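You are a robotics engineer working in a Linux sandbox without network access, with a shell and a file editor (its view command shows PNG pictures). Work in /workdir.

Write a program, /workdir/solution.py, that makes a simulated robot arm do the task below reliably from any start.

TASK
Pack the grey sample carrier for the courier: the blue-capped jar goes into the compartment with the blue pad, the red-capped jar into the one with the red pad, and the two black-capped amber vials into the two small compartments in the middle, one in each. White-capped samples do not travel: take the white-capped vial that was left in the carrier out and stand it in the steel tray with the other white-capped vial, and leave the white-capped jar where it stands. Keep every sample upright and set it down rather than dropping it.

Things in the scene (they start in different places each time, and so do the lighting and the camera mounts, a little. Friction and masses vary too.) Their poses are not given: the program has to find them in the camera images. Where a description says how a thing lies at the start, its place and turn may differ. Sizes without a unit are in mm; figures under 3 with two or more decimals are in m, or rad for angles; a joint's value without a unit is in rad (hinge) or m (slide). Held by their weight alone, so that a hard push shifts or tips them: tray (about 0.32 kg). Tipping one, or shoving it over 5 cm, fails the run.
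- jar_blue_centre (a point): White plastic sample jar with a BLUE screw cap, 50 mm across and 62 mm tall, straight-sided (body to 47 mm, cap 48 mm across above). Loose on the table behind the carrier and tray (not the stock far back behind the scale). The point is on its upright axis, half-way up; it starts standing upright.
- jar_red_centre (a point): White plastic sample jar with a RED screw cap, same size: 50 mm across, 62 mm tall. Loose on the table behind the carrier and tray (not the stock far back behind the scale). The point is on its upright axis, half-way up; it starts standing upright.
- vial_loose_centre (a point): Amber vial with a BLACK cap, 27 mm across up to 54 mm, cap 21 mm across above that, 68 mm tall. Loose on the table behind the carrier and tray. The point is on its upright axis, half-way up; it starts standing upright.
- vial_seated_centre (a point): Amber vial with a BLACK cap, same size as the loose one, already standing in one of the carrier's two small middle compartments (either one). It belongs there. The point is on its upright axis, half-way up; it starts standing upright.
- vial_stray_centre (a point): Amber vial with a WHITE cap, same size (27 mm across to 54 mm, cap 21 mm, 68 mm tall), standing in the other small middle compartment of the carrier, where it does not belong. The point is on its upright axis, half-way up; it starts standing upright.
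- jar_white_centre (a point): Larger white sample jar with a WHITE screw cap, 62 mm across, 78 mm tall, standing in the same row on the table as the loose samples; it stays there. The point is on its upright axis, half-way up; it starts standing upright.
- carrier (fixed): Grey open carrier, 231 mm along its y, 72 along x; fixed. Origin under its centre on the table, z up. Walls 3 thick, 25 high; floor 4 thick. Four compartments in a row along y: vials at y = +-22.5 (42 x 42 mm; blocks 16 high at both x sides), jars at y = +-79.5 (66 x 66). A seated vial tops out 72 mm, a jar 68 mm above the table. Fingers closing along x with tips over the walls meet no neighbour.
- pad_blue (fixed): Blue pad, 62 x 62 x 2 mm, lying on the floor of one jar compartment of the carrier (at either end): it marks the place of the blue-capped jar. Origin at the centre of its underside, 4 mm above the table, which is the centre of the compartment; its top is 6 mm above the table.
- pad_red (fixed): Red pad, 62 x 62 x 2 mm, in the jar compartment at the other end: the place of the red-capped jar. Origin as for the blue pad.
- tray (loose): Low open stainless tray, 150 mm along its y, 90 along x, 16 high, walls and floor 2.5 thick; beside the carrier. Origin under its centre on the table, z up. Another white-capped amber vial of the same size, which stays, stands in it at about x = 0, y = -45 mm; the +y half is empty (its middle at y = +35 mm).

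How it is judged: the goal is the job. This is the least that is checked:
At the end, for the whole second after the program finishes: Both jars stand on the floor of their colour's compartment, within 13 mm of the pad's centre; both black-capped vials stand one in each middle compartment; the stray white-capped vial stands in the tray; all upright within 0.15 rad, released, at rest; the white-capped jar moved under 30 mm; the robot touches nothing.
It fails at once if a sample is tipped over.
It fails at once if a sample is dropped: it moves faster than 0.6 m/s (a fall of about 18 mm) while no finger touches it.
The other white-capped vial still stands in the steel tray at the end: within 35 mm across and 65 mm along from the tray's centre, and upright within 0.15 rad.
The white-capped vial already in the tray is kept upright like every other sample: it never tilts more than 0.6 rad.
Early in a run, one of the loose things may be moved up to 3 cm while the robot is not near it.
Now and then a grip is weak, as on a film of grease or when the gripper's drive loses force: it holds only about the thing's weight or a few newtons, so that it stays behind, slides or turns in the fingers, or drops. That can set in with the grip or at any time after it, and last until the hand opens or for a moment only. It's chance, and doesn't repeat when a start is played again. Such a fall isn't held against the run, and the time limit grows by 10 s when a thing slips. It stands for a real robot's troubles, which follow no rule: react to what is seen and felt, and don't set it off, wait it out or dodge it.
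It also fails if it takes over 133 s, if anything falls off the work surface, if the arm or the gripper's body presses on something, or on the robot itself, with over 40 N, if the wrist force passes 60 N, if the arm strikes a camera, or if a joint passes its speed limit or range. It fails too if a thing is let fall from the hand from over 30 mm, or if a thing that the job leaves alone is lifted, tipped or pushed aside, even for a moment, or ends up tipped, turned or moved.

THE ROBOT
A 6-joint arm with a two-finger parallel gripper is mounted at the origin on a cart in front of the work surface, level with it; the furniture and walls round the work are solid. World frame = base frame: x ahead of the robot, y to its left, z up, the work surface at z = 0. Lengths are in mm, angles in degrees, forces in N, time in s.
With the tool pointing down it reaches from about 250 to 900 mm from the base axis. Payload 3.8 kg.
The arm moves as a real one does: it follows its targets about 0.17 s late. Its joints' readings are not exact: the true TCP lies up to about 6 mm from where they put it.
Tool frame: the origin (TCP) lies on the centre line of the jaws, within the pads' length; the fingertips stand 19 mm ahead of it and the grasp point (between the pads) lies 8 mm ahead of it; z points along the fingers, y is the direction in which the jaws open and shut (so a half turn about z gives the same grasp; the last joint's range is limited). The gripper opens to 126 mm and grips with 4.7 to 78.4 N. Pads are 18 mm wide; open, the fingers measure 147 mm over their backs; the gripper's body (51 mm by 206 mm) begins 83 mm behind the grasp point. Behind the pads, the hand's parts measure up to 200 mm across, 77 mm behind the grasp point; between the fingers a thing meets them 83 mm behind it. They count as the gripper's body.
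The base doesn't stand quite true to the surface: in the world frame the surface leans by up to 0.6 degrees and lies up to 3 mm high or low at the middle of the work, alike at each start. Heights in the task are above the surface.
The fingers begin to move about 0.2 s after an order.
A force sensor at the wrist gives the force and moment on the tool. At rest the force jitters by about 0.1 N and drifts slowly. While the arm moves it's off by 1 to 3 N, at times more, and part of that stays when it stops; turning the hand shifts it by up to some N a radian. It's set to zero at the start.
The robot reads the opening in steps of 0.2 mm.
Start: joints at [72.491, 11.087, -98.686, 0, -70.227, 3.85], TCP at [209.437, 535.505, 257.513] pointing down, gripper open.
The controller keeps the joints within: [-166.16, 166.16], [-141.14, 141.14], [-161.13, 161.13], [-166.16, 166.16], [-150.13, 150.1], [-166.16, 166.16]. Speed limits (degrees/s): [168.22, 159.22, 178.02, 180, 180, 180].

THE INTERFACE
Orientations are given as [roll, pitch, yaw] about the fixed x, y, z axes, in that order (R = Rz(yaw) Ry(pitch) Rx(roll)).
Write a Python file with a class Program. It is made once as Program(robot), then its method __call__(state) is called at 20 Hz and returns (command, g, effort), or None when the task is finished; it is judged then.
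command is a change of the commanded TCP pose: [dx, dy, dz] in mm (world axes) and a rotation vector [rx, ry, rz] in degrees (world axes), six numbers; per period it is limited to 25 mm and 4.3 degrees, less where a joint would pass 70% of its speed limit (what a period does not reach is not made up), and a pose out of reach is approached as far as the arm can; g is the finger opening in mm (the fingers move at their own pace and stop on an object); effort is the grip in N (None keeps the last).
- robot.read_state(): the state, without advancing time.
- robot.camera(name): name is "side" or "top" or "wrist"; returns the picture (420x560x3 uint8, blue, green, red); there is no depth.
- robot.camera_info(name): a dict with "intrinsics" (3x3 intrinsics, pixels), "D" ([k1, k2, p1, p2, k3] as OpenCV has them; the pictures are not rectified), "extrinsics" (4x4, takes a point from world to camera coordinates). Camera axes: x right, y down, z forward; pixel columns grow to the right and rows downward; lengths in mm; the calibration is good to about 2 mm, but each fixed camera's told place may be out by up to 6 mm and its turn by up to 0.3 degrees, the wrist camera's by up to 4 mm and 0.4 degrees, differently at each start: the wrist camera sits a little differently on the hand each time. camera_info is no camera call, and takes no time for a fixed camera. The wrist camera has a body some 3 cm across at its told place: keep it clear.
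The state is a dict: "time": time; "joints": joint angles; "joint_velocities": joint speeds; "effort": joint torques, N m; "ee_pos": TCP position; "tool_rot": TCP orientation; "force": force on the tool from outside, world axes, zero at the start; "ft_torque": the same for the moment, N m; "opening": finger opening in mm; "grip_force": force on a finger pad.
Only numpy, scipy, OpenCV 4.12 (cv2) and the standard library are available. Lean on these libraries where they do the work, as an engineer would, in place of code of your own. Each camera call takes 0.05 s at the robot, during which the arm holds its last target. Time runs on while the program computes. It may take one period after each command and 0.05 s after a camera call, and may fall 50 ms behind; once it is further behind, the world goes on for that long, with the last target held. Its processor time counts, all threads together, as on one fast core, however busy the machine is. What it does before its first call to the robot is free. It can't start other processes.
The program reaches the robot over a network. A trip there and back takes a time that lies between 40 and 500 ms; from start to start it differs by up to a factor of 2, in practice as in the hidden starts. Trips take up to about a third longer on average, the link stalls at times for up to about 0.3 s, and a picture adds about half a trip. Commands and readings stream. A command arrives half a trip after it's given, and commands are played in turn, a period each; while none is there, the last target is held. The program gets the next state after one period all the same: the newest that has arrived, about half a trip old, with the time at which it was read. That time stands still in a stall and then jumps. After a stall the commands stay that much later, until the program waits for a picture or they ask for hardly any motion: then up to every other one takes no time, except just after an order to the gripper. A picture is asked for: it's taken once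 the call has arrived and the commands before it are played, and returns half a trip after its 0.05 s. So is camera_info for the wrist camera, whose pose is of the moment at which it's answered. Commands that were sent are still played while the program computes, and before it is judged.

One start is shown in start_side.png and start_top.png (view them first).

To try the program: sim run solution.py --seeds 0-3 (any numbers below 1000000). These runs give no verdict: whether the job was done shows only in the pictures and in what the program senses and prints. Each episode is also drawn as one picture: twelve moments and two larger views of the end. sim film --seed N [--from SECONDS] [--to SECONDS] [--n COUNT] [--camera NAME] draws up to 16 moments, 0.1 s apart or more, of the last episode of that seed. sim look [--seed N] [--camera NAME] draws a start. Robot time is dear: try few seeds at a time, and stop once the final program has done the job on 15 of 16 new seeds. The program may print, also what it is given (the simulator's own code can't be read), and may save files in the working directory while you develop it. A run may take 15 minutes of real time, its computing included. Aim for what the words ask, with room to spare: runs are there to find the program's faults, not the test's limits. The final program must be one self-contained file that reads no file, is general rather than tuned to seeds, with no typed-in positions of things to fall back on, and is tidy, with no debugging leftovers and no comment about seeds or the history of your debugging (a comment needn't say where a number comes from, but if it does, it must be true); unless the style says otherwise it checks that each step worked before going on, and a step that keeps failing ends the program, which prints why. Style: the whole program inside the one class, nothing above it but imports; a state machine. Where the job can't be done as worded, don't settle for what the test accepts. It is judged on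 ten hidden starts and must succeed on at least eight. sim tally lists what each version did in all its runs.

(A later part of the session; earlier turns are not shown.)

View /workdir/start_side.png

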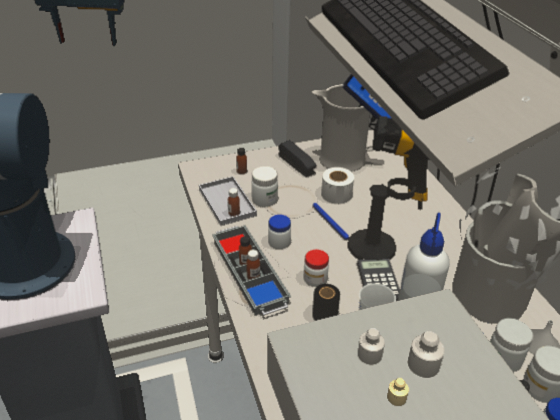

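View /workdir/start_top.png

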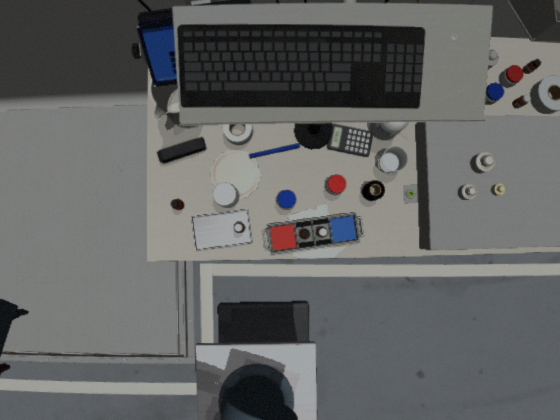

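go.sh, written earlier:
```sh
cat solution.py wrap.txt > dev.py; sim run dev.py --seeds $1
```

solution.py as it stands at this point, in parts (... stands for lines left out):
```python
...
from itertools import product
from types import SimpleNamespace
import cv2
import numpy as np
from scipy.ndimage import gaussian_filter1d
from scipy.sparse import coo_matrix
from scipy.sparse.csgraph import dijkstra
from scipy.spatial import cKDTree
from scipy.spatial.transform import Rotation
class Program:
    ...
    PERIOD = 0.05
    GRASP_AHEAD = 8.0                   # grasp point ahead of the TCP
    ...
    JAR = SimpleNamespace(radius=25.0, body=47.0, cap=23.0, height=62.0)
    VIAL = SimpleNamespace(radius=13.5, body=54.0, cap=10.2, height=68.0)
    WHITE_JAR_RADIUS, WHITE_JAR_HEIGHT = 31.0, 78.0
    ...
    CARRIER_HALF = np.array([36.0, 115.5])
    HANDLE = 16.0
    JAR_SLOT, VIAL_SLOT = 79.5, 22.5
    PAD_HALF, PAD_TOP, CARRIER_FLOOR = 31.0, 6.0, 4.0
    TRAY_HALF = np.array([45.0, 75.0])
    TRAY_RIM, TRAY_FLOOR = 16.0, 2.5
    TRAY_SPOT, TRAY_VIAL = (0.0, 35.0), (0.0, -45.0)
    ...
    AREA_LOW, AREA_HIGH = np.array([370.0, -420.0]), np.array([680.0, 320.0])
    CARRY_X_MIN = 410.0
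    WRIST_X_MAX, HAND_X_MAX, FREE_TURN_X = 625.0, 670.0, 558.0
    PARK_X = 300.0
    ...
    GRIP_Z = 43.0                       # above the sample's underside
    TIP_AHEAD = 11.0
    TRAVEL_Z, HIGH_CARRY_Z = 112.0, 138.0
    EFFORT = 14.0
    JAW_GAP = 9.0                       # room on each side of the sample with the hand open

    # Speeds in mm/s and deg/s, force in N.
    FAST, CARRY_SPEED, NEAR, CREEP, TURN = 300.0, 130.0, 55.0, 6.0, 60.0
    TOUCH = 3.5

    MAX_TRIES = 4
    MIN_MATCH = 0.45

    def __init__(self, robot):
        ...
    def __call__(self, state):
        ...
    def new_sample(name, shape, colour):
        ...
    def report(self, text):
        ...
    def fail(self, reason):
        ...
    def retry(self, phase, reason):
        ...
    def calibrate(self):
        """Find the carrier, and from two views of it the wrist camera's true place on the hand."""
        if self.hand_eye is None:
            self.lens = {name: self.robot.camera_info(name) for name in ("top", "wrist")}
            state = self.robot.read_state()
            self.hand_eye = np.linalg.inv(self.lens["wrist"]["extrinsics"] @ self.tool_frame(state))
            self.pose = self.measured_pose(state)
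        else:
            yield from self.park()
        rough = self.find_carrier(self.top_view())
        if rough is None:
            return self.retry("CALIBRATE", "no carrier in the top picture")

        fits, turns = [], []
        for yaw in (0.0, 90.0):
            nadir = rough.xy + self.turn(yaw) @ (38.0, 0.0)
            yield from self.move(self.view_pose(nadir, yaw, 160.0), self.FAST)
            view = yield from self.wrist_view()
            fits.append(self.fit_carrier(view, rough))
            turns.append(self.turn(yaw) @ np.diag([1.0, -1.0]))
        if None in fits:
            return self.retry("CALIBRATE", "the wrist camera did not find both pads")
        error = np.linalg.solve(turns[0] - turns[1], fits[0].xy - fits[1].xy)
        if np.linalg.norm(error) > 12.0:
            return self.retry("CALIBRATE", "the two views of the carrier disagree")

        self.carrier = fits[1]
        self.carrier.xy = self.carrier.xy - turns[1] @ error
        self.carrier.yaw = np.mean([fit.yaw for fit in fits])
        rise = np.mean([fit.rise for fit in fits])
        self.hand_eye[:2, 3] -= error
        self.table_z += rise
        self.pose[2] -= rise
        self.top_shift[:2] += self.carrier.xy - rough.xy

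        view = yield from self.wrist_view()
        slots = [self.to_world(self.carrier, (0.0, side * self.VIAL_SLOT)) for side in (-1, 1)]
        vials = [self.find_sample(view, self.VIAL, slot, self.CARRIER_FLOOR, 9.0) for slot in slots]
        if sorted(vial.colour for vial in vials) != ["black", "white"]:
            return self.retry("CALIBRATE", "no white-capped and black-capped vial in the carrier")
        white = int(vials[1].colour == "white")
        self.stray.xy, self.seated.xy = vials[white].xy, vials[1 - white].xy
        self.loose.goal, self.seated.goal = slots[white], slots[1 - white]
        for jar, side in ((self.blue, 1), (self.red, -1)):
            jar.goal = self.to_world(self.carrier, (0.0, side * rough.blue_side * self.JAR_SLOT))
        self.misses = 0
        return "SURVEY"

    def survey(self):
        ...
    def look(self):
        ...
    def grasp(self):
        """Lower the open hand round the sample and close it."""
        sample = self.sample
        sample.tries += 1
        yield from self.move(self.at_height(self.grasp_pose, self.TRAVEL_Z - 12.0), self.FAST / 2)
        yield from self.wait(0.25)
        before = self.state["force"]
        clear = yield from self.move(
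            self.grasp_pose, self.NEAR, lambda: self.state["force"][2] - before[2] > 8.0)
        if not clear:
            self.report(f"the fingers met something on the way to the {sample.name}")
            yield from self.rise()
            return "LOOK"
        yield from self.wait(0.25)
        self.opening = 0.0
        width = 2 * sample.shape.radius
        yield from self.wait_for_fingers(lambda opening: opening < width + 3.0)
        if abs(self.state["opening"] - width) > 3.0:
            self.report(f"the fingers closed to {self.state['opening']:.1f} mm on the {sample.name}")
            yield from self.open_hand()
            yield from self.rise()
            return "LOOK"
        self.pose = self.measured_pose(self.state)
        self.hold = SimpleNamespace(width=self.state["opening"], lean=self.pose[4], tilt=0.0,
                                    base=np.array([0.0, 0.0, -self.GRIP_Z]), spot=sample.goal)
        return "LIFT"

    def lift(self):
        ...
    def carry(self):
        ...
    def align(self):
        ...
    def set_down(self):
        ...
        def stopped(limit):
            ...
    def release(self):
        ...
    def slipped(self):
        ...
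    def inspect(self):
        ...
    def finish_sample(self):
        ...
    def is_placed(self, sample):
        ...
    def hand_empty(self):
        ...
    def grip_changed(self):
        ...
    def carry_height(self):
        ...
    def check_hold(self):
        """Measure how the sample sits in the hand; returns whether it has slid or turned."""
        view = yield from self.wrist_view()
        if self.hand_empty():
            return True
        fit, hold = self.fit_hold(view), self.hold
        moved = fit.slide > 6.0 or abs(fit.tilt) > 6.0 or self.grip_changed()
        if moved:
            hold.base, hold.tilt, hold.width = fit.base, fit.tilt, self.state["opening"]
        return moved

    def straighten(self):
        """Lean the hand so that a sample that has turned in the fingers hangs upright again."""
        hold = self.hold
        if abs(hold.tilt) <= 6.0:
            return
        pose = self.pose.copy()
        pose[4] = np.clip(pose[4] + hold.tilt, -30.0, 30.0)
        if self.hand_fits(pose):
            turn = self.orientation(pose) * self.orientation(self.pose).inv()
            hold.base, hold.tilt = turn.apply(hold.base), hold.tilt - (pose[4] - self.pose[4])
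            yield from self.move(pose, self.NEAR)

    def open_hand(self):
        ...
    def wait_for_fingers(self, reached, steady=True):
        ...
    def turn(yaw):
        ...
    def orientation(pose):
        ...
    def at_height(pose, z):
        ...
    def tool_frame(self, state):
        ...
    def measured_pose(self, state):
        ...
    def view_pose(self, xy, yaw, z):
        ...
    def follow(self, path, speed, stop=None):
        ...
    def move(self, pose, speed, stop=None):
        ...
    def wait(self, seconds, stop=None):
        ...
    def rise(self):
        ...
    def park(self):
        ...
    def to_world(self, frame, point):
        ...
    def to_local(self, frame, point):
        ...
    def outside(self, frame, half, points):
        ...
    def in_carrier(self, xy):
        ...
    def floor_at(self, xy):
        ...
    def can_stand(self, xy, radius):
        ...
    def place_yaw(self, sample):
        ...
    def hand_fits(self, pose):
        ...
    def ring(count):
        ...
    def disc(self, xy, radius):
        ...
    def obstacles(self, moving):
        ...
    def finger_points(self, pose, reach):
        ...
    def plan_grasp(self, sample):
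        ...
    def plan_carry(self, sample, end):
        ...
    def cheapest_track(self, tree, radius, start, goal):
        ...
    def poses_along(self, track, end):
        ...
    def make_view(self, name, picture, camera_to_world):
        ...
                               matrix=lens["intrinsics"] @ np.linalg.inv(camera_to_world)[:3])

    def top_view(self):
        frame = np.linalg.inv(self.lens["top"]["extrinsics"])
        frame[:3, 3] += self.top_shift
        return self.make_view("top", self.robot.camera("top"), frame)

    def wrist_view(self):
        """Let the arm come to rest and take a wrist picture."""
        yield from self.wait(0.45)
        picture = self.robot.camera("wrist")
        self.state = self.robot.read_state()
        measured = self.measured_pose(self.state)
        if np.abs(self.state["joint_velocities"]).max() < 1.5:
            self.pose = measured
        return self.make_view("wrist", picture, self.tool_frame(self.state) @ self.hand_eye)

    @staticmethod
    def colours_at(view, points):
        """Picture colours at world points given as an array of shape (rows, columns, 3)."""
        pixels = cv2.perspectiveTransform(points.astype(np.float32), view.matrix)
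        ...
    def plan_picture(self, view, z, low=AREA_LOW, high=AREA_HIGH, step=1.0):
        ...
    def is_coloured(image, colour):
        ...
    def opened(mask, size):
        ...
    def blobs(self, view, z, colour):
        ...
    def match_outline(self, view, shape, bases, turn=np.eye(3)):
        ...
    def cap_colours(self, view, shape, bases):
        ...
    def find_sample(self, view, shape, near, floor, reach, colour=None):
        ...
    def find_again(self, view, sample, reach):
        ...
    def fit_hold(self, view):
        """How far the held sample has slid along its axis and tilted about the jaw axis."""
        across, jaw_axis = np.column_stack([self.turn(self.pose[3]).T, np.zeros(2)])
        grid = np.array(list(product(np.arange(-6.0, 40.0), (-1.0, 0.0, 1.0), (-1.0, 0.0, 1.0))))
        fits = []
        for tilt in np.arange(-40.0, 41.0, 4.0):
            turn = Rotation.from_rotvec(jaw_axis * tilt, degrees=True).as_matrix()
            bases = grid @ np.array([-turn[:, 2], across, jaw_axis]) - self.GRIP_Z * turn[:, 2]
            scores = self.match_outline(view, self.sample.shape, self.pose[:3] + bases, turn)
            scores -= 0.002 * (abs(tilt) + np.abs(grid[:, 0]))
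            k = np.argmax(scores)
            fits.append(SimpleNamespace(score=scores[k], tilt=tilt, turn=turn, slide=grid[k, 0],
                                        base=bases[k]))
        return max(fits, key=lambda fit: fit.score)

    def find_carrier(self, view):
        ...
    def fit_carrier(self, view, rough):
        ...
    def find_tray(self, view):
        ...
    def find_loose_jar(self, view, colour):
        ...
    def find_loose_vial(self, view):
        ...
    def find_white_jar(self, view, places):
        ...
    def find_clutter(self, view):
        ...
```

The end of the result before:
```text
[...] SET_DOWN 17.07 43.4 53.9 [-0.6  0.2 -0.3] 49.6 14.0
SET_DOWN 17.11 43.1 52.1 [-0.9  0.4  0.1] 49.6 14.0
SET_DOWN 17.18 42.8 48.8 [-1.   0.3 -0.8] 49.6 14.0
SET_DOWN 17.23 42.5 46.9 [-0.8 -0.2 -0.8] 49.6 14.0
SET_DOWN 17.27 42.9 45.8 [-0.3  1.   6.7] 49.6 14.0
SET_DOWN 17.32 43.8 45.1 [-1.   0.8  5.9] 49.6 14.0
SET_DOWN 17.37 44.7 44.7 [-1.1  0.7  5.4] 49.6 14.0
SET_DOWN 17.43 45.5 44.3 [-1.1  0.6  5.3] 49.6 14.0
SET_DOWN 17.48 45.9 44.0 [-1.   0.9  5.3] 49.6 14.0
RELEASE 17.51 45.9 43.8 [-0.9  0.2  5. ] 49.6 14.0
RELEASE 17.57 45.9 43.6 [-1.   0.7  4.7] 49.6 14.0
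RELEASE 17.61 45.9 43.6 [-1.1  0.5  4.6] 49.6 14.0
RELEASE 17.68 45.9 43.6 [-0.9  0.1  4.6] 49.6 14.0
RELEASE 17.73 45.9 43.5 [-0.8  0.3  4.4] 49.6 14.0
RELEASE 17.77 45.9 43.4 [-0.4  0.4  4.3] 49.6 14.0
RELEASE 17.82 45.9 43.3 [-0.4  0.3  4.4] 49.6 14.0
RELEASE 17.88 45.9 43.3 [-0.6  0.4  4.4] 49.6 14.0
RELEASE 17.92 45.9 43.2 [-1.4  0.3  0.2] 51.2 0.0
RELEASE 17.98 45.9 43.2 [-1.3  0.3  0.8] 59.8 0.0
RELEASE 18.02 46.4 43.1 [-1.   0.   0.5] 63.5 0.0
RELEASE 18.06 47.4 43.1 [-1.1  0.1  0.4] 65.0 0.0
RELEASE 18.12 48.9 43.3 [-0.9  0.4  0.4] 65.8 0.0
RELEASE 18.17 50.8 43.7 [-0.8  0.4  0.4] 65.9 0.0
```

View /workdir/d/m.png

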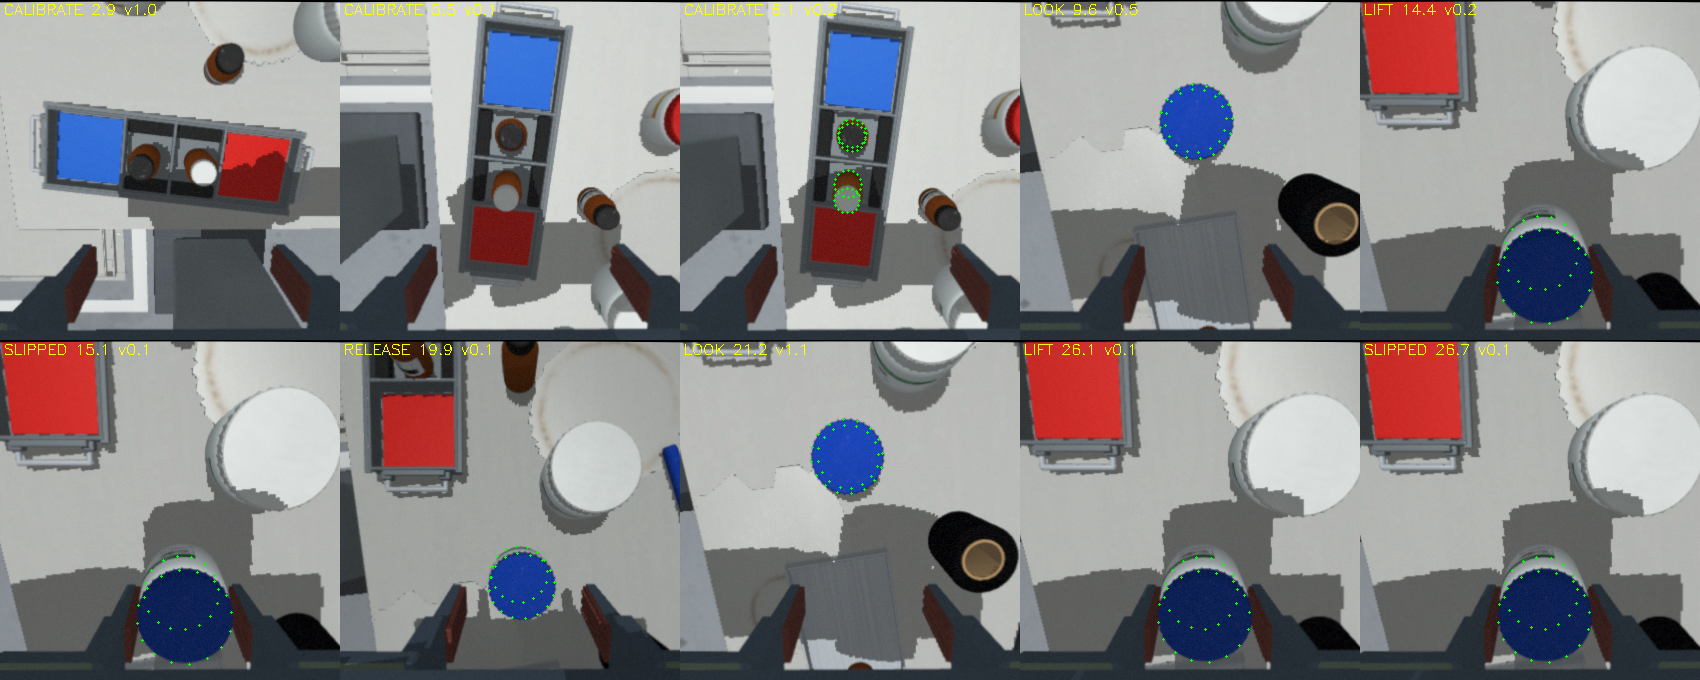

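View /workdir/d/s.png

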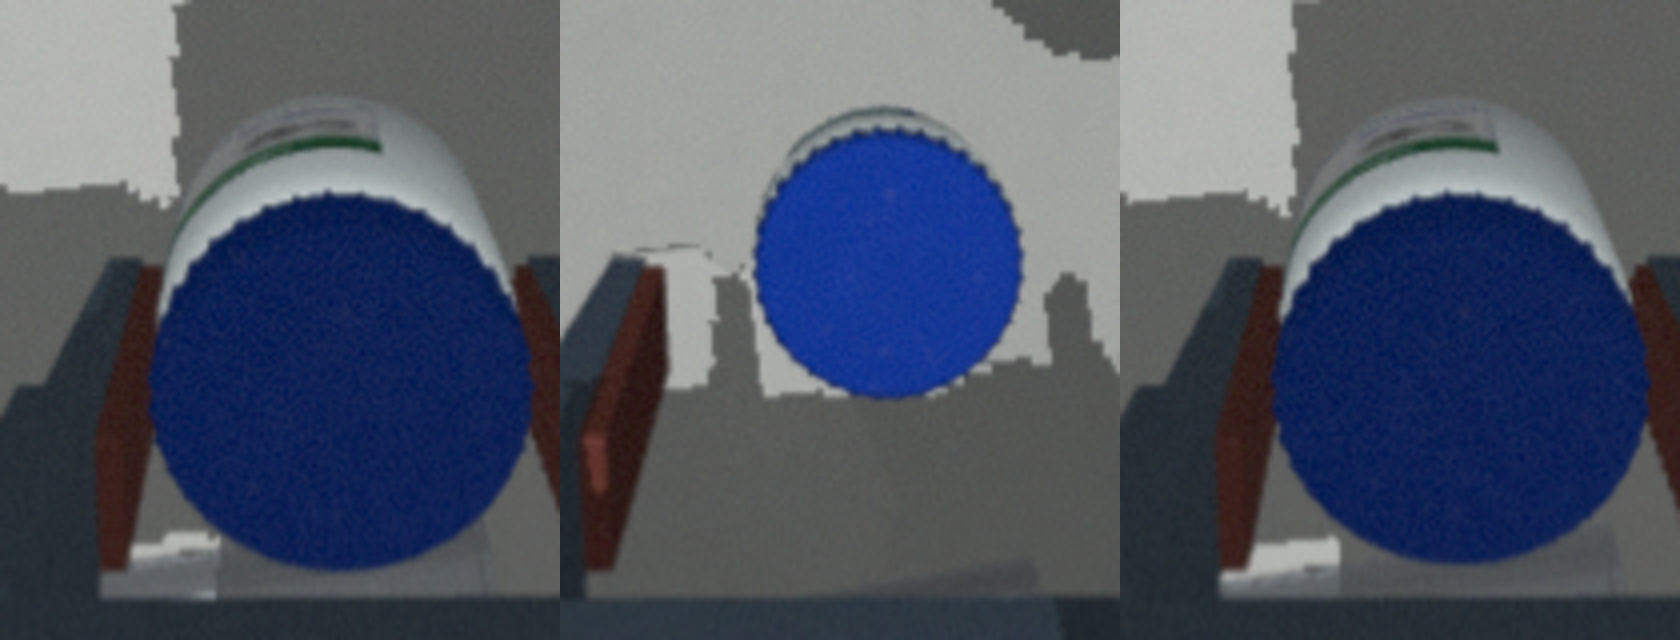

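```bash
cd /workdir; python3 -c "
import pickle,cv2,numpy as np
from solution import Program as P
p=P(None)
L,V,F=pickle.load(open('d/run_020d.pkl','rb'))
for ph,st,q,tz in L:
  p.table_z=tz
  if 8.6<st['time']<9.8 or 11.6<st['time']<14.6 or 20.4<st['time']<21.5: print(ph,round(st['time'],2),q.round(1),(p.measured_pose(st)-q).round(1),st['force'].round(1),round(st['opening'],1),np.abs(st['joint_velocities']).max().round(1))
"
```

```text
LOOK 8.63 [ 489.9 -144.2  113.3   84.1    0. ] [-62.5  76.8   4.9   2.    0.1] [-0.7 -1.4 -1.2] 68.0 28.5
LOOK 8.68 [ 495.8 -151.3  112.9   83.9    0. ] [-58.8  72.5   4.7   1.8   0.1] [-1.1 -0.5 -1. ] 68.0 28.7
LOOK 8.73 [ 500.5 -157.1  112.5   83.7    0. ] [-53.7  66.8   4.4   1.7   0.1] [0.2 0.6 0.7] 68.0 29.5
LOOK 8.78 [ 504.  -161.4  112.3   83.6    0. ] [-49.   61.6   4.2   1.6   0.1] [ 1.2 -0.  -0.1] 68.0 30.0
LOOK 8.83 [ 506.4 -164.2  112.1   83.6    0. ] [-39.7  51.3   3.6   1.3   0.1] [-1.1  0.1 -1. ] 68.0 29.4
LOOK 8.88 [ 507.6 -165.7  112.    83.5    0. ] [-33.   43.8   3.2   1.1   0.1] [-1.  -0.3 -1.4] 68.0 27.9
LOOK 8.93 [ 507.6 -165.7  112.    83.5    0. ] [-24.2  34.    2.6   0.8   0.1] [-1.2 -0.6  0.7] 68.0 25.3
LOOK 8.98 [ 507.6 -165.7  112.    83.5    0. ] [-16.1  24.2   1.8   0.5   0.1] [-0.8 -0.9  0.8] 68.0 21.2
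LOOK 9.03 [ 507.6 -165.7  112.    83.5    0. ] [-10.7  17.3   1.3   0.3   0.1] [-0.4 -1.4  1.3] 68.0 17.4
LOOK 9.07 [ 507.6 -165.7  112.    83.5    0. ] [-7.2 12.6  0.9  0.2  0.1] [-0.5 -1.1  0.3] 68.0 14.4
LOOK 9.13 [ 507.6 -165.7  112.    83.5    0. ] [-3.8  7.8  0.5  0.1  0.1] [-0.3 -0.6  0.3] 68.0 10.0
LOOK 9.18 [ 507.6 -165.7  112.    83.5    0. ] [-2.1  4.7  0.3  0.1  0. ] [-0.5 -0.7  0.3] 68.0 6.2
LOOK 9.22 [ 507.6 -165.7  112.    83.5    0. ] [-1.3  3.1  0.2  0.1  0. ] [-0.9 -0.6 -0.4] 68.0 3.8
LOOK 9.28 [ 507.6 -165.7  112.    83.5    0. ] [-0.8  2.1  0.1  0.   0. ] [-0.7 -0.   0.3] 68.0 1.6
LOOK 9.32 [ 507.6 -165.7  112.    83.5    0. ] [-0.8  1.8  0.1  0.   0. ] [-0.8  0.1 -0. ] 68.0 1.0
GRASP 9.38 [ 507.4 -164.2  112.1   83.6    0. ] [-0.6  0.   0.1  0.   0. ] [-0.6  0.4  0.1] 68.0 0.7
GRASP 9.68 [ 507.6 -162.5  111.8   83.6    0. ] [-0.2 -2.8  0.3 -0.   0. ] [-1.  -0.3  0.1] 68.0 0.4
GRASP 9.72 [ 507.8 -159.9  111.4   83.6    0. ] [-0.4 -5.5  0.7 -0.  -0. ] [-1.1 -0.  -0.3] 68.0 0.3
GRASP 9.77 [ 508.1 -156.4  110.8   83.6    0. ] [-0.7 -9.   1.2 -0.  -0. ] [-1.2  0.   0.1] 68.0 0.2
GRASP 11.62 [513.7 -88.9  56.6  83.5   0. ] [ 0.  -0.7 17.9 -0.1  0. ] [-1.3 -0.1  0.6] 68.0 6.3
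GRASP 11.67 [513.7 -88.9  53.9  83.5   0. ] [ 0.  -0.7 18.3 -0.1  0. ] [-1.  -0.4  0.3] 68.0 6.3
GRASP 11.72 [513.7 -88.9  51.1  83.5   0. ] [ 0.  -0.7 18.2 -0.1  0. ] [-0.7 -0.3  0.2] 68.0 6.3
GRASP 11.78 [513.7 -88.9  48.4  83.5   0. ] [ 0.1 -0.7 17.8 -0.1  0. ] [-0.7 -0.2  0.3] 68.0 6.3
GRASP 11.82 [513.7 -88.9  46.3  83.5   0. ] [ 0.1 -0.7 17.7 -0.1  0. ] [-1.  -0.2 -0.1] 68.0 6.3
GRASP 11.87 [513.7 -88.9  44.6  83.5   0. ] [ 0.1 -1.1 16.7 -0.  -0. ] [-1.5 -0.3 -0. ] 68.0 6.5
GRASP 11.93 [513.7 -88.9  43.5  83.5   0. ] [ 0.1 -1.1 14.6 -0.  -0.1] [-0.5 -0.5  0.3] 68.0 6.4
GRASP 11.96 [513.7 -88.9  43.   83.5   0. ] [ 0.1 -0.9 13.3 -0.  -0.1] [-0.1 -0.  -0.2] 68.0 6.3
GRASP 12.03 [513.7 -88.9  43.   83.5   0. ] [ 0.2 -0.7  9.7  0.  -0.1] [-0.9 -0.5 -0.5] 68.0 6.0
GRASP 12.06 [513.7 -88.9  43.   83.5   0. ] [ 0.1 -0.6  7.9  0.  -0.1] [-0.7  0.6 -0.5] 68.0 5.7
GRASP 12.12 [513.7 -88.9  43.   83.5   0. ] [-0.  -0.5  4.7  0.  -0. ] [-0.4 -0.1 -0.2] 68.0 4.6
GRASP 12.18 [513.7 -88.9  43.   83.5   0. ] [-0.2 -0.5  2.8  0.  -0.1] [-0.8 -0.  -0.7] 68.0 3.6
GRASP 12.22 [513.7 -88.9  43.   83.5   0. ] [-0.2 -0.5  1.5  0.  -0.1] [-1.1  0.2 -0.2] 68.0 2.7
GRASP 12.28 [513.7 -88.9  43.   83.5   0. ] [-0.3 -0.5  0.4  0.  -0.1] [-1.2  0.5 -0.4] 68.0 1.5
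GRASP 12.32 [513.7 -88.9  43.   83.5   0. ] [-0.2 -0.5  0.   0.  -0.1] [-1.2  0.6 -0.1] 68.0 1.0
GRASP 12.36 [513.7 -88.9  43.   83.5   0. ] [-0.1 -0.5 -0.1  0.  -0. ] [-1.   0.5 -0.2] 68.0 0.6
GRASP 12.42 [513.7 -88.9  43.   83.5   0. ] [ 0.1 -0.5 -0.1  0.  -0. ] [-1.4  0.5 -0.1] 68.0 0.4
GRASP 12.47 [513.7 -88.9  43.   83.5   0. ] [ 0.2 -0.5 -0.1  0.  -0.1] [-1.2  0.6  0.2] 68.0 0.2
GRASP 12.52 [513.7 -88.9  43.   83.5   0. ] [ 0.2 -0.5 -0.1  0.  -0. ] [-0.9  0.4 -0.2] 68.0 0.1
GRASP 12.57 [513.7 -88.9  43.   83.5   0. ] [ 0.3 -0.5 -0.   0.  -0. ] [-1.   0.4  0.3] 68.0 0.1
GRASP 12.62 [513.7 -88.9  43.   83.5   0. ] [ 0.3 -0.5 -0.1  0.  -0. ] [-0.9  0.4  0.2] 66.4 0.0
GRASP 12.68 [513.7 -88.9  43.   83.5   0. ] [ 0.3 -0.5 -0.   0.  -0. ] [-1.   0.4  0. ] 57.3 0.1
GRASP 12.72 [513.7 -88.9  43.   83.5   0. ] [ 0.3 -0.6 -0.1  0.  -0.1] [ 3.5 -0.1 -2.7] 49.6 1.3
GRASP 12.77 [513.7 -88.9  43.   83.5   0. ] [ 0.3 -0.5 -0.1  0.  -0. ] [-1.   0.2 -1.1] 49.6 0.2
GRASP 12.82 [513.7 -88.9  43.   83.5   0. ] [ 0.3 -0.5 -0.1  0.  -0. ] [-0.7  0.6 -1.3] 49.6 0.1
LIFT 12.86 [514.  -89.4  43.4  83.6  -0. ] [ 0.   0.  -0.5  0.   0. ] [-1.   0.4 -1.3] 49.6 0.1
LIFT 12.92 [514.  -89.4  44.5  83.6  -0. ] [ 0.   0.  -1.5  0.  -0. ] [-1.   0.4 -1.2] 49.6 0.1
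LIFT 12.97 [514.  -89.4  46.   83.6  -0. ] [-0.   0.  -3.1  0.  -0. ] [-0.9  0.6 -1.2] 49.6 0.0
LIFT 13.02 [514.  -89.4  48.1  83.6  -0. ] [ 0.   0.  -5.2  0.  -0. ] [-0.7  0.6 -1.1] 49.6 0.0
LIFT 13.07 [514.  -89.4  50.7  83.6  -0. ] [ 0.   0.  -7.7  0.   0. ] [-0.7  0.6 -1.1] 49.6 0.1
LIFT 13.12 [514.  -89.4  53.2  83.6  -0. ] [  0.    0.  -10.3   0.   -0. ] [-0.9  0.4 -1.1] 49.6 0.1
LIFT 13.18 [514.  -89.4  55.8  83.6  -0. ] [  0.    0.  -12.9   0.   -0. ] [-0.9  0.5 -1.2] 49.6 0.0
LIFT 13.21 [514.  -89.4  58.4  83.6  -0. ] [  0.    0.  -15.5   0.   -0. ] [-0.8  0.5 -1.1] 49.6 0.1
LIFT 13.27 [514.  -89.4  61.   83.6  -0. ] [  0.   0. -18.   0.  -0.] [-0.9  0.5 -1.1] 49.6 0.1
LIFT 13.32 [514.  -89.4  63.5  83.6  -0. ] [ -0.3   0.  -20.5  -0.   -0. ] [-0.1  0.  -1.7] 49.6 4.3
LIFT 13.36 [514.  -89.4  66.1  83.6  -0. ] [ -1.5   0.2 -22.5   0.   -0. ] [-0.9  0.3 -2. ] 49.6 7.1
LIFT 13.42 [514.  -89.4  68.7  83.6  -0. ] [ -2.7   0.3 -22.8  -0.   -0. ] [-1.1  0.8 -1.7] 49.6 6.6
LIFT 13.47 [514.  -89.4  71.3  83.6  -0. ] [ -3.3   0.3 -22.8  -0.   -0. ] [-1.6  0.5 -1.5] 49.6 6.5
LIFT 13.53 [514.  -89.4  73.8  83.6  -0. ] [ -3.7   0.4 -21.8  -0.   -0. ] [-1.2  0.7 -1.5] 49.6 6.8
LIFT 13.57 [514.  -89.4  75.9  83.6  -0. ] [ -4.    0.4 -21.3  -0.   -0. ] [-1.7  0.4 -2. ] 49.6 6.7
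LIFT 13.62 [514.  -89.4  77.5  83.6  -0. ] [ -3.7   0.4 -19.5  -0.   -0. ] [-1.4  0.4 -2.2] 49.6 6.3
LIFT 13.68 [514.  -89.4  78.5  83.6  -0. ] [ -2.7   0.3 -16.5  -0.   -0. ] [-0.7  0.3 -1.3] 49.6 6.3
LIFT 13.72 [514.  -89.4  79.   83.6  -0. ] [ -1.8   0.2 -13.8  -0.   -0. ] [-1.3  0.3 -1.7] 49.6 6.2
LIFT 13.78 [514.  -89.4  79.   83.6  -0. ] [ -1.1   0.1 -10.7   0.   -0. ] [-0.8  0.  -0.8] 49.6 6.1
LIFT 13.82 [514.  -89.4  79.   83.6  -0. ] [-0.6  0.  -7.9 -0.  -0. ] [-1.4  0.  -1.4] 49.6 5.6
LIFT 13.86 [514.  -89.4  79.   83.6  -0. ] [-0.4  0.  -6.2 -0.  -0. ] [-1.4  0.2 -1. ] 49.6 5.0
LIFT 13.92 [514.  -89.4  79.   83.6  -0. ] [-0.2  0.  -3.8 -0.  -0. ] [-1.5 -0.1 -1.4] 49.6 4.0
LIFT 13.96 [514.  -89.4  79.   83.6  -0. ] [-0.1 -0.  -2.4 -0.  -0. ] [-2.1  0.2 -0.5] 49.6 3.1
LIFT 14.03 [514.  -89.4  79.   83.6  -0. ] [-0.  -0.  -1.1 -0.  -0. ] [-1.2  0.2 -1.3] 49.6 1.6
LIFT 14.07 [514.  -89.4  79.   83.6  -0. ] [-0.1 -0.  -0.6 -0.  -0. ] [-0.9  0.4 -1.2] 49.6 1.0
LIFT 14.12 [514.  -89.4  79.   83.6  -0. ] [-0.2  0.  -0.4 -0.  -0. ] [-1.1  0.4 -1.4] 49.6 0.8
LIFT 14.18 [514.  -89.4  79.   83.6  -0. ] [-0.3  0.  -0.4 -0.  -0. ] [-1.2  0.5 -1.5] 49.6 0.4
SLIPPED 14.22 [513.7 -89.   78.6  83.5   0. ] [-0.1 -0.4 -0.   0.1 -0.1] [-1.1  0.2 -1.4] 49.6 0.1
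SLIPPED 14.51 [513.7 -89.   78.6  83.5   0. ] [ 0.  0. -0.  0.  0.] [-1.   0.4 -1.3] 49.6 0.1
SLIPPED 14.56 [513.7 -89.   78.6  83.5   0. ] [0.1 0.  0.  0.  0. ] [-1.  -0.1 -1.3] 49.6 0.1
LOOK 20.44 [ 5.109e+02 -1.651e+02  1.120e+02  8.350e+01  3.000e-01] [ 0.  48.6  0.7  0.1  7.4] [-0.8  1.3  0.9] 68.0 29.2
LOOK 20.5 [ 510.9 -166.7  112.    83.5    0. ] [ 0.1 41.   0.9  0.2  6.1] [-1.6 -0.  -0. ] 68.0 31.2
LOOK 20.54 [ 510.9 -166.7  112.    83.5    0. ] [ 0.3 34.1  1.3  0.2  5. ] [-0.9  0.4  0.6] 68.0 30.4
LOOK 20.58 [ 510.9 -166.7  112.    83.5    0. ] [ 0.5 27.5  1.8  0.2  4. ] [-0.2 -0.   0.3] 68.0 28.3
LOOK 20.64 [ 510.9 -166.7  112.    83.5    0. ] [ 0.7 19.1  2.5  0.2  2.7] [-0.4 -1.  -0.4] 68.0 23.8
LOOK 20.69 [ 510.9 -166.7  112.    83.5    0. ] [ 1.  13.3  3.1  0.2  1.8] [-0.1 -0.1 -0.4] 68.0 18.8
LOOK 20.75 [ 510.9 -166.7  112.    83.5    0. ] [1.4 8.2 3.7 0.2 1. ] [-1.7 -0.2 -0.3] 68.0 12.6
LOOK 20.79 [ 510.9 -166.7  112.    83.5    0. ] [1.9 5.7 4.  0.2 0.6] [-1.  -0.5  0.1] 68.0 8.5
LOOK 20.85 [ 510.9 -166.7  112.    83.5    0. ] [2.4 3.3 4.3 0.2 0.3] [-0.9 -0.4  0.5] 68.0 4.7
LOOK 20.88 [ 510.9 -166.7  112.    83.5    0. ] [2.6 2.4 4.4 0.2 0.2] [-1.  -0.1 -0.1] 68.0 3.3
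LOOK 20.94 [ 510.9 -166.7  112.    83.5    0. ] [2.9 1.3 4.5 0.1 0.1] [-1.3 -0.2 -0.4] 68.0 1.8
GRASP 21.0 [ 512.8 -165.8  114.4   83.6   -0. ] [ 1.1 -0.3  2.1  0.1  0. ] [-1.3  0.1  0.1] 68.0 0.9
GRASP 21.27 [ 512.9 -163.9  114.1   83.6   -0. ] [-0.7 -2.6 -0.3 -0.   0. ] [-0.7  0.4  0.2] 68.0 0.9
GRASP 21.32 [ 512.9 -161.2  113.6   83.6   -0. ] [-1.1 -5.3 -0.4 -0.   0. ] [-1.3  0.8 -0.5] 68.0 0.6
GRASP 21.36 [ 512.9 -157.6  112.9   83.6   -0. ] [-1.4 -8.9  0.  -0.   0. ] [-1.   0.5  0.4] 68.0 0.3
GRASP 21.42 [ 513.  -153.   112.1   83.6   -0. ] [ -1.5 -13.4   0.6  -0.    0. ] [-1.   0.6  0.2] 68.0 0.5
GRASP 21.46 [ 513.1 -147.6  111.1   83.6   -0. ] [ -1.7 -18.9   1.5  -0.    0. ] [-0.9  0.7 -0.1] 68.0 1.2
```

```bash
cd /workdir; python3 -c "
import pickle,cv2,numpy as np
np.set_printoptions(suppress=True,linewidth=150)
from solution import Program as P
p=P(None)
L,V,F=pickle.load(open('d/run_020d.pkl','rb'))
for ph,st,q,tz in L:
  p.table_z=tz
  if 14.4<st['time']<15.7 or 18.1<st['time']<20.5 or 21<st['time']<24.5 and int(st['time']*20)%4==0: print(ph,round(st['time'],2),q.round(1),(p.measured_pose(st)-q).round(1),np.abs(st['joint_velocities']).max().round(1))
"
```

```text
SLIPPED 14.51 [513.7 -89.   78.6  83.5   0. ] [ 0.  0. -0.  0.  0.] 0.1
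SLIPPED 14.56 [513.7 -89.   78.6  83.5   0. ] [0.1 0.  0.  0.  0. ] 0.1
SLIPPED 14.61 [513.7 -89.   78.6  83.5   0. ] [ 0.1 -0.   0.  -0.   0. ] 0.1
SLIPPED 14.66 [513.7 -89.   78.6  83.5   0. ] [ 0.  0.  0. -0.  0.] 0.0
SLIPPED 14.71 [513.7 -89.   78.6  83.5   0. ] [ 0.  0.  0. -0.  0.] 0.0
SLIPPED 14.76 [513.7 -89.   78.6  83.5   0. ] [ 0.1  0.   0.  -0.   0. ] 0.1
SLIPPED 14.81 [513.7 -89.   78.6  83.5   0. ] [0.1 0.  0.1 0.  0. ] 0.1
SLIPPED 14.86 [513.7 -89.   78.6  83.5   0. ] [ 0.1 -0.   0.  -0.   0. ] 0.1
SLIPPED 14.91 [513.8 -89.   78.7  83.5   0.5] [-0.   0.  -0.   0.  -0.5] 0.0
SLIPPED 15.17 [513.8 -89.   78.7  83.5   1.5] [-0.   0.   0.   0.  -1.4] 0.1
SLIPPED 15.22 [513.8 -89.   78.7  83.5   2.9] [ 0.   0.  -0.   0.  -2.9] 0.1
SLIPPED 15.28 [513.8 -89.   78.7  83.5   4.8] [-0.   0.  -0.   0.  -4.8] 0.1
SLIPPED 15.32 [513.8 -89.   78.7  83.5   7.2] [-0.   0.  -0.  -0.  -7.2] 1.9
SLIPPED 15.38 [513.8 -89.   78.7  83.5   9.1] [ 0.   0.6 -0.  -0.  -8.9] 10.2
SLIPPED 15.43 [513.8 -89.   78.7  83.5  10.6] [-0.3  1.4 -0.   0.1 -9.9] 19.1
SLIPPED 15.47 [513.8 -89.   78.7  83.5  11.5] [ -0.4   1.9   0.2   0.2 -10.2] 28.1
SLIPPED 15.53 [513.8 -89.   78.7  83.5  12. ] [-0.3  2.5  0.9  0.3 -9.3] 41.9
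SET_DOWN 15.56 [513.8 -89.   78.7  83.5  12. ] [-0.1  2.7  1.7  0.3 -8.3] 47.0
SET_DOWN 15.62 [513.8 -89.   78.7  83.5  12. ] [ 0.7  2.1  3.8  0.2 -6.1] 48.5
SET_DOWN 15.67 [513.8 -89.   78.3  83.5  12. ] [ 1.4  1.2  5.2  0.1 -4.7] 44.5
RELEASE 18.12 [513.8 -89.   48.9  83.5  12. ] [-0.8  0.  -5.4 -0.1  0. ] 0.6
RELEASE 18.17 [513.8 -89.   50.8  83.5  12. ] [-0.7  0.  -7.  -0.1  0. ] 1.0
RELEASE 18.23 [513.8 -89.   53.2  83.5  12. ] [-0.6  0.  -8.8 -0.1  0. ] 1.0
RELEASE 18.27 [513.8 -89.   56.1  83.5  12. ] [ -0.5   0.  -11.3  -0.1   0. ] 1.1
RELEASE 18.32 [513.8 -89.   59.5  83.5  12. ] [ -0.4   0.1 -14.2  -0.1   0. ] 1.0
RELEASE 18.37 [513.8 -89.   63.4  83.5  12. ] [ -0.5   0.2 -17.7  -0.1   0.1] 1.4
RELEASE 18.41 [513.8 -89.   67.3  83.5  12. ] [ -0.6   0.2 -20.9  -0.1   0.1] 2.1
RELEASE 18.47 [513.8 -89.   71.2  83.5  12. ] [ -0.9   0.5 -23.7  -0.1   0.1] 3.0
RELEASE 18.52 [513.8 -89.   75.1  83.5  12. ] [ -1.1   0.7 -26.   -0.2   0.1] 4.1
RELEASE 18.56 [513.8 -89.   79.   83.5  12. ] [ -1.4   1.  -28.4  -0.2   0.2] 4.8
RELEASE 18.62 [513.8 -89.   82.9  83.5  12. ] [ -2.    1.2 -29.6  -0.2   0.2] 6.1
RELEASE 18.68 [513.8 -89.   86.7  83.5  12. ] [ -2.8   1.  -30.3  -0.2   0.1] 7.1
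RELEASE 18.72 [513.8 -89.   90.6  83.5  12. ] [ -3.3   1.  -31.6  -0.2   0.1] 7.6
RELEASE 18.77 [513.8 -89.   94.5  83.5  12. ] [ -3.3   0.8 -31.7  -0.2   0.1] 7.9
RELEASE 18.82 [513.8 -89.   98.4  83.5  12. ] [ -2.5   0.5 -30.7  -0.1   0.1] 8.2
RELEASE 18.88 [513.8 -89.  101.8  83.5  12. ] [ -1.6   0.2 -29.7  -0.1   0.1] 8.2
RELEASE 18.93 [513.8 -89.  104.7  83.5  12. ] [ -0.9  -0.1 -28.4  -0.1   0. ] 8.4
RELEASE 18.98 [513.8 -89.  107.1  83.5  12. ] [ -0.5  -0.3 -26.6  -0.1   0. ] 8.4
RELEASE 19.02 [513.8 -89.  109.1  83.5  12. ] [ -0.3  -0.4 -24.6  -0.1   0. ] 8.5
RELEASE 19.07 [513.8 -89.  110.5  83.5  12. ] [ -0.2  -0.4 -22.9  -0.1   0. ] 8.6
RELEASE 19.12 [513.8 -89.  111.5  83.5  12. ] [ -0.3  -0.5 -19.4  -0.1   0. ] 8.5
RELEASE 19.17 [513.8 -89.  112.   83.5  12. ] [ -0.2  -0.5 -16.7  -0.1   0. ] 8.0
RELEASE 19.23 [513.8 -89.  112.   83.5  12. ] [ -0.1  -0.6 -12.5  -0.1  -0. ] 7.1
RELEASE 19.27 [513.8 -89.  112.   83.5  12. ] [ 0.  -0.7 -9.4 -0.  -0. ] 6.2
RELEASE 19.32 [513.8 -89.  112.   83.5  12. ] [ 0.1 -0.7 -6.6 -0.  -0. ] 5.2
RELEASE 19.36 [513.8 -89.  112.   83.5  12. ] [ 0.2 -0.7 -5.  -0.  -0. ] 4.6
RELEASE 19.43 [513.8 -89.  112.   83.5  12. ] [ 0.2 -0.7 -2.6 -0.  -0. ] 3.3
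RELEASE 19.47 [513.8 -89.  112.   83.5  12. ] [ 0.2 -0.8 -1.6 -0.  -0. ] 2.5
RELEASE 19.52 [513.8 -89.  112.   83.5  12. ] [ 0.1 -0.8 -0.7 -0.  -0. ] 1.4
RELEASE 19.57 [513.8 -89.  112.   83.5  12. ] [ 0.  -0.7 -0.3 -0.1 -0. ] 0.8
RELEASE 19.62 [513.8 -89.  112.   83.5  12. ] [-0.1 -0.7 -0.2 -0.1 -0. ] 0.6
LOOK 19.67 [513.4 -91.3 111.8  83.4  11.8] [ 0.2  1.6 -0.   0.   0.2] 0.4
LOOK 19.95 [513.3 -94.5 111.8  83.4  11.3] [ 0.2  4.8 -0.  -0.   0.7] 0.1
LOOK 19.99 [513.1 -99.3 111.8  83.4  10.5] [ 0.3  9.6 -0.  -0.   1.5] 0.1
LOOK 20.04 [ 512.9 -105.7  111.8   83.5    9.5] [ 0.5 16.  -0.  -0.   2.5] 0.1
LOOK 20.09 [ 512.7 -113.8  111.9   83.5    8.3] [ 0.8 24.  -0.1 -0.   3.7] 1.0
LOOK 20.14 [ 512.3 -123.4  111.9   83.5    6.8] [ 0.9 33.1 -0.1 -0.   5.1] 3.7
LOOK 20.2 [ 512.  -133.   111.9   83.5    5.3] [ 0.8 41.1 -0.2 -0.   6.4] 8.3
LOOK 20.24 [ 511.7 -142.6  111.9   83.5    3.8] [ 0.6 48.6 -0.2 -0.   7.5] 12.3
LOOK 20.28 [ 511.4 -150.6  112.    83.5    2.5] [ 0.3 53.6 -0.1 -0.   8.3] 16.8
LOOK 20.33 [ 511.2 -157.1  112.    83.5    1.5] [-0.3 55.3  0.3 -0.   8.5] 22.0
LOOK 20.39 [ 511.1 -161.9  112.    83.5    0.8] [-0.1 52.7  0.6  0.   8. ] 26.0
LOOK 20.44 [ 510.9 -165.1  112.    83.5    0.3] [ 0.  48.6  0.7  0.1  7.4] 29.2
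GRASP 21.42 [ 513.  -153.   112.1   83.6   -0. ] [ -1.5 -13.4   0.6  -0.    0. ] 0.5
GRASP 21.62 [ 513.3 -126.7  107.3   83.6   -0. ] [ -3.  -37.9   3.7  -0.4   0. ] 6.0
GRASP 21.82 [ 513.6 -100.3  102.5   83.5   -0. ] [ -3.8 -44.7   2.5  -0.3   0. ] 14.8
GRASP 22.02 [513.8 -87.6 100.2  83.5  -0. ] [ -3.  -28.7   1.    0.    0. ] 14.8
GRASP 22.42 [513.8 -86.6  98.4  83.5   0. ] [-1.6 -0.5 -0.5  0.1 -0. ] 1.7
GRASP 22.61 [513.8 -86.6  89.1  83.5   0. ] [-1.5 -0.2  8.7  0.  -0. ] 0.5
GRASP 22.82 [513.8 -86.6  78.3  83.5   0. ] [-0.2 -0.4 18.7 -0.  -0. ] 4.4
GRASP 23.01 [513.8 -86.6  67.4  83.5   0. ] [-0.3 -0.3 20.4 -0.  -0. ] 6.6
GRASP 23.2 [513.8 -86.6  56.6  83.5   0. ] [-1.6 -0.2 18.3 -0.  -0. ] 6.4
GRASP 23.41 [513.8 -86.6  46.3  83.5   0. ] [-1.6 -0.2 17.1 -0.  -0. ] 6.4
GRASP 23.62 [513.8 -86.6  43.   83.5   0. ] [-1.5  0.4  9.   0.1 -0. ] 6.3
GRASP 23.81 [513.8 -86.6  43.   83.5   0. ] [-1.9  0.4  0.2  0.1 -0. ] 3.2
GRASP 24.02 [513.8 -86.6  43.   83.5   0. ] [-1.6  0.4 -2.1  0.1 -0. ] 0.4
GRASP 24.41 [513.8 -86.6  43.   83.5   0. ] [-1.3  0.4 -2.   0.1 -0. ] 0.1
```

```bash
cd /workdir; python3 - <<'E'
s=open('solution.py').read()
def R(a,b):
    global s
    assert s.count(a)==1,a
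    s=s.replace(a,b)
R('''    def wrist_view(self):
        """Let the arm come to rest and take a wrist picture."""
        yield from self.wait(0.45)
        picture = self.robot.camera("wrist")
        self.state = self.robot.read_state()
        measured = self.measured_pose(self.state)
        if np.abs(self.state["joint_velocities"]).max() < 1.5:
            self.pose = measured
''','''    def wrist_view(self, settle=0.7):
        """Let the arm come to rest and take a wrist picture."""
        yield from self.wait(settle)
        picture = self.robot.camera("wrist")
        self.state = self.robot.read_state()
''')
R('''        self.pose[2] -= rise
        self.top_shift[:2] += self.carrier.xy - rough.xy

        view = yield from self.wrist_view()
''','''        self.top_shift[:2] += self.carrier.xy - rough.xy

        view = yield from self.wrist_view(0.4)
        self.pose = self.measured_pose(self.state)
''')
R('''        self.pose = self.measured_pose(self.state)
        self.hold = SimpleNamespace(width=self.state["opening"], lean=self.pose[4], tilt=0.0,
''','''        self.hold = SimpleNamespace(width=self.state["opening"], tilt=0.0,
''')
R('''        view = yield from self.wrist_view()
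        if self.hand_empty():
            return True
''','''        view = yield from self.wrist_view(0.35)
        if self.hand_empty():
            return True
''')
R('''        moved = fit.slide > 6.0 or abs(fit.tilt) > 6.0 or self.grip_changed()
''','''        moved = fit.moved or self.grip_changed()
''')
R('''        across, jaw_axis = np.column_stack([self.turn(self.pose[3]).T, np.zeros(2)])
''','''        pose = self.measured_pose(self.state)
        across, jaw_axis = np.column_stack([self.turn(pose[3]).T, np.zeros(2)])
''')
R('''self.pose[:3] + bases, turn)
            scores -= 0.002 * (abs(tilt) + np.abs(grid[:, 0]))
''','''pose[:3] + bases, turn)
            # A label can pass for the body's edge, so a change must fit clearly better than none.
            moved = (grid[:, 0] > 6.0) | (tilt != 0.0)
            scores -= 0.1 * moved + 0.004 * abs(tilt)
''')
R('''                                        base=bases[k]))''','''                                        base=bases[k], moved=moved[k]))''')
R("300.0, 130.0, 55.0, 6.0, 60.0","300.0, 130.0, 48.0, 6.0, 60.0")
R('''        pose[4] = np.clip(pose[4] + hold.tilt, -30.0, 30.0)''','''        pose[4] = np.clip(pose[4] + hold.tilt, -30.0, 30.0)''')
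open('solution.py','w').write(s)
E
sh go.sh 0-1
```

```text
seed 0: ran (79.39 s, 0.35 s of it while the program computed)
  peaks (forces smoothed over 0.04 s; joint_speed as a share of its limit): {'wrist_N': 28.12, 'joint_speed': 0.4}
  printed:
    tag 020d
       fit (array([448.8, 127.3]), np.float64(-6.5), np.float64(0.4)) [451.  125.2]
       fit (array([452.1, 124.3]), np.float64(-6.5), np.float64(0.2)) [451.  125.2]
       find CALI white [-1.  -2.5] 0.78
       find CALI black [-2.   1.8] 0.88
       map [[512.0, -86.0], [601.0, 164.0], [448.0, 103.0], [531.0, 81.0]] [ 496. -240.] 2.0 [570. -10.]
       find LOOK blue [ 1.5 -2.5] 0.85
       grasp [513.2 -88.7  43.6  83.5   0. ] w 49.6 gf 14.0
       hold LIFT slide -2.0 tilt 0.0 [  1.1   0.9 -41. ] 0.73
       HIGH carry
       hold ALIG slide -2.0 tilt 0.0 [  1.1   0.9 -41. ] 0.83
       down dz -1.3
       find RELE blue [1.  0.8] 0.76
      25.0 s  the blue-capped jar stands in its place, 1.2 mm from the middle
       map [[601.0, 164.0], [448.0, 103.0], [531.0, 81.0]] [ 496. -240.] 2.0 [570. -10.]
       find LOOK red [0.  0.2] 0.84
       grasp [600.9 163.9  43.6  23.5   6. ] w 49.6 gf 14.0
       hold LIFT slide -2.0 tilt 0.0 [  0.4  -0.9 -41. ] 0.73
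       HIGH carry
       hold ALIG slide -2.0 tilt 0.0 [  1.   -0.1 -41. ] 0.83
       down dz -0.4
       find RELE red [ 2.2 -0.5] 0.76
      42.6 s  the red-capped jar stands in its place, 2.3 mm from the middle
       map [[448.0, 103.0], [531.0, 81.0]] [ 496. -240.] 2.0 [570. -10.]
       find LOOK white [ 0.8 -1.2] 1.16
       grasp [449.1 101.3  47.6  83.5   0. ] w 26.7 gf 14.0
       hold LIFT slide 5.0 tilt 0.0 [  1.   -0.1 -48. ] 0.74
       HIGH carry
       hold ALIG slide 2.0 tilt 0.0 [  1.   1. -45.] 0.71
       down dz 5.3
       find RELE white [2. 0.] 0.74
      59.2 s  the stray vial stands in its place, 2.0 mm from the middle
       map [[531.0, 81.0]] [ 496. -240.] 2.0 [570. -10.]
       find LOOK black [1.8 2.8] 0.99
       grasp [533.1  83.6  43.6  83.5   0. ] w 26.7 gf 14.0
       hold LIFT slide 3.0 tilt 0.0 [  0.9  -1.1 -46. ] 0.86
       hold ALIG slide 2.0 tilt 0.0 [  0.9  -1.1 -45. ] 0.8
       down dz -0.4
       find RELE black [1.  0.8] 0.79
      75.2 s  the loose vial stands in its place, 1.2 mm from the middle
       find INSP blue [-0.2 -1. ] 0.69
       find INSP red [-2.  1.] 0.74
       find INSP black [-1.2 -0.5] 0.92
       find INSP black [-0.8  0. ] 0.84
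      78.0 s  the carrier is packed
    CALI@0.0 SURV@6.4 LOOK@7.7 GRAS@10.1 LIFT@13.7 CARR@15.0 ALIG@18.9 SET_@19.2 RELE@22.1 SURV@24.7 LOOK@26.0 GRAS@28.4 LIFT@32.3 CARR@33.6 ALIG@36.8 SET_@37.2 RELE@40.0 SURV@42.4 LOOK@43.6 GRAS@45.5 LIFT@49.0 CARR@50.3 ALIG@54.1 SET_@54.5 RELE@56.6 SURV@59.0 LOOK@60.4 GRAS@62.8 LIFT@66.4 CARR@67.8 ALIG@69.2 SET_@69.5 RELE@72.6 INSP@74.9 DONE@77.8
seed 1: ran (80.66 s, 0.61 s of it while the program computed)
  peaks (forces smoothed over 0.04 s; joint_speed as a share of its limit): {'wrist_N': 28.53, 'joint_speed': 0.48}
  printed:
    tag 80d6
       fit (array([ 453.2, -185.8]), np.float64(6.2), np.float64(1.1)) [ 446.4 -180.3]
       fit (array([ 452.9, -191.1]), np.float64(6.2), np.float64(1.3)) [ 446.4 -180.3]
       find CALI white [-1.8  2. ] 0.76
       find CALI black [-0.5 -2. ] 0.66
       map [[571.0, 53.0], [514.0, 218.0], [456.0, -209.0], [593.0, -13.0]] [480.  80.] -2.0 [ 566. -130.]
       find LOOK blue [0.2 3.2] 0.75
       grasp [570.9  55.9  43.6  56.2   3. ] w 49.6 gf 14.0
       hold LIFT slide 0.0 tilt 0.0 [  0.   0. -43.] 0.72
       HIGH carry
       hold ALIG slide 3.0 tilt 0.0 [  0.   0. -46.] 0.78
       down dz 4.1
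       find RELE blue [ 0.5 -0.2] 0.67
      27.2 s  the blue-capped jar stands in its place, 0.6 mm from the middle
       map [[514.0, 218.0], [456.0, -209.0], [593.0, -13.0]] [480.  80.] -2.0 [ 566. -130.]
       find LOOK red [-0.8  5.8] 0.79
       grasp [512.8 223.3  43.6  96.2   0. ] w 49.6 gf 14.0
       hold LIFT slide 1.0 tilt 0.0 [  0.   0. -44.] 0.69
       hold ALIG slide 1.0 tilt 0.0 [  0.   0. -44.] 0.78
       down dz 0.7
       find RELE red [0.2 0. ] 0.72
      45.8 s  the red-capped jar stands in its place, 0.2 mm from the middle
       map [[456.0, -209.0], [593.0, -13.0]] [480.  80.] -2.0 [ 566. -130.]
       find LOOK white [-0.8 -0.5] 0.91
       grasp [ 455.7 -209.5   47.6   96.2    0. ] w 26.7 gf 14.0
       hold LIFT slide 2.0 tilt 0.0 [  1.1  -0.9 -45. ] 0.71
       HIGH carry
       hold ALIG slide -1.0 tilt 0.0 [  0.   0. -42.] 0.72
       down dz -1.7
       find RELE white [0.2 1. ] 0.67
      64.2 s  the stray vial stands in its place, 1.0 mm from the middle
       map [[593.0, -13.0]] [480.  80.] -2.0 [ 566. -130.]
       find LOOK white [-47. -47.] 0.0
      67.9 s  the wrist camera finds no upright loose vial; trying again
       map [[593.0, -13.0]] [480.  80.] -2.0 [ 566. -130.]
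       find LOOK white [-47. -47.] 0.0
      71.7 s  the wrist camera finds no upright loose vial; trying again
       map [[593.0, -13.0]] [480.  80.] -2.0 [ 566. -130.]
       find LOOK white [-47. -47.] 0.0
      75.5 s  the wrist camera finds no upright loose vial; trying again
       map [[593.0, -13.0]] [480.  80.] -2.0 [ 566. -130.]
       find LOOK white [-47. -47.] 0.0
      79.2 s  stopped in LOOK: the wrist camera finds no upright loose vial
    CALI@0.0 SURV@7.5 LOOK@8.8 GRAS@12.1 LIFT@16.6 CARR@17.9 ALIG@22.1 SET_@22.5 RELE@24.6 SURV@26.9 LOOK@28.3 GRAS@31.3 LIFT@35.0 CARR@36.3 ALIG@40.0 SET_@40.4 RELE@43.1 SURV@45.5 LOOK@46.8 GRAS@48.9 LIFT@52.5 CARR@53.9 ALIG@57.8 SET_@58.2 RELE@61.4 SURV@63.9 LOOK@65.3 SURV@67.7 LOOK@69.2 SURV@71.4 LOOK@73.0 SURV@75.2 LOOK@76.8 FAIL@79.0
seed 0 drawn, picture: /workdir/pics/film_5_0.png
seed 1 drawn, picture: /workdir/pics/film_5_1.png
2 run
```

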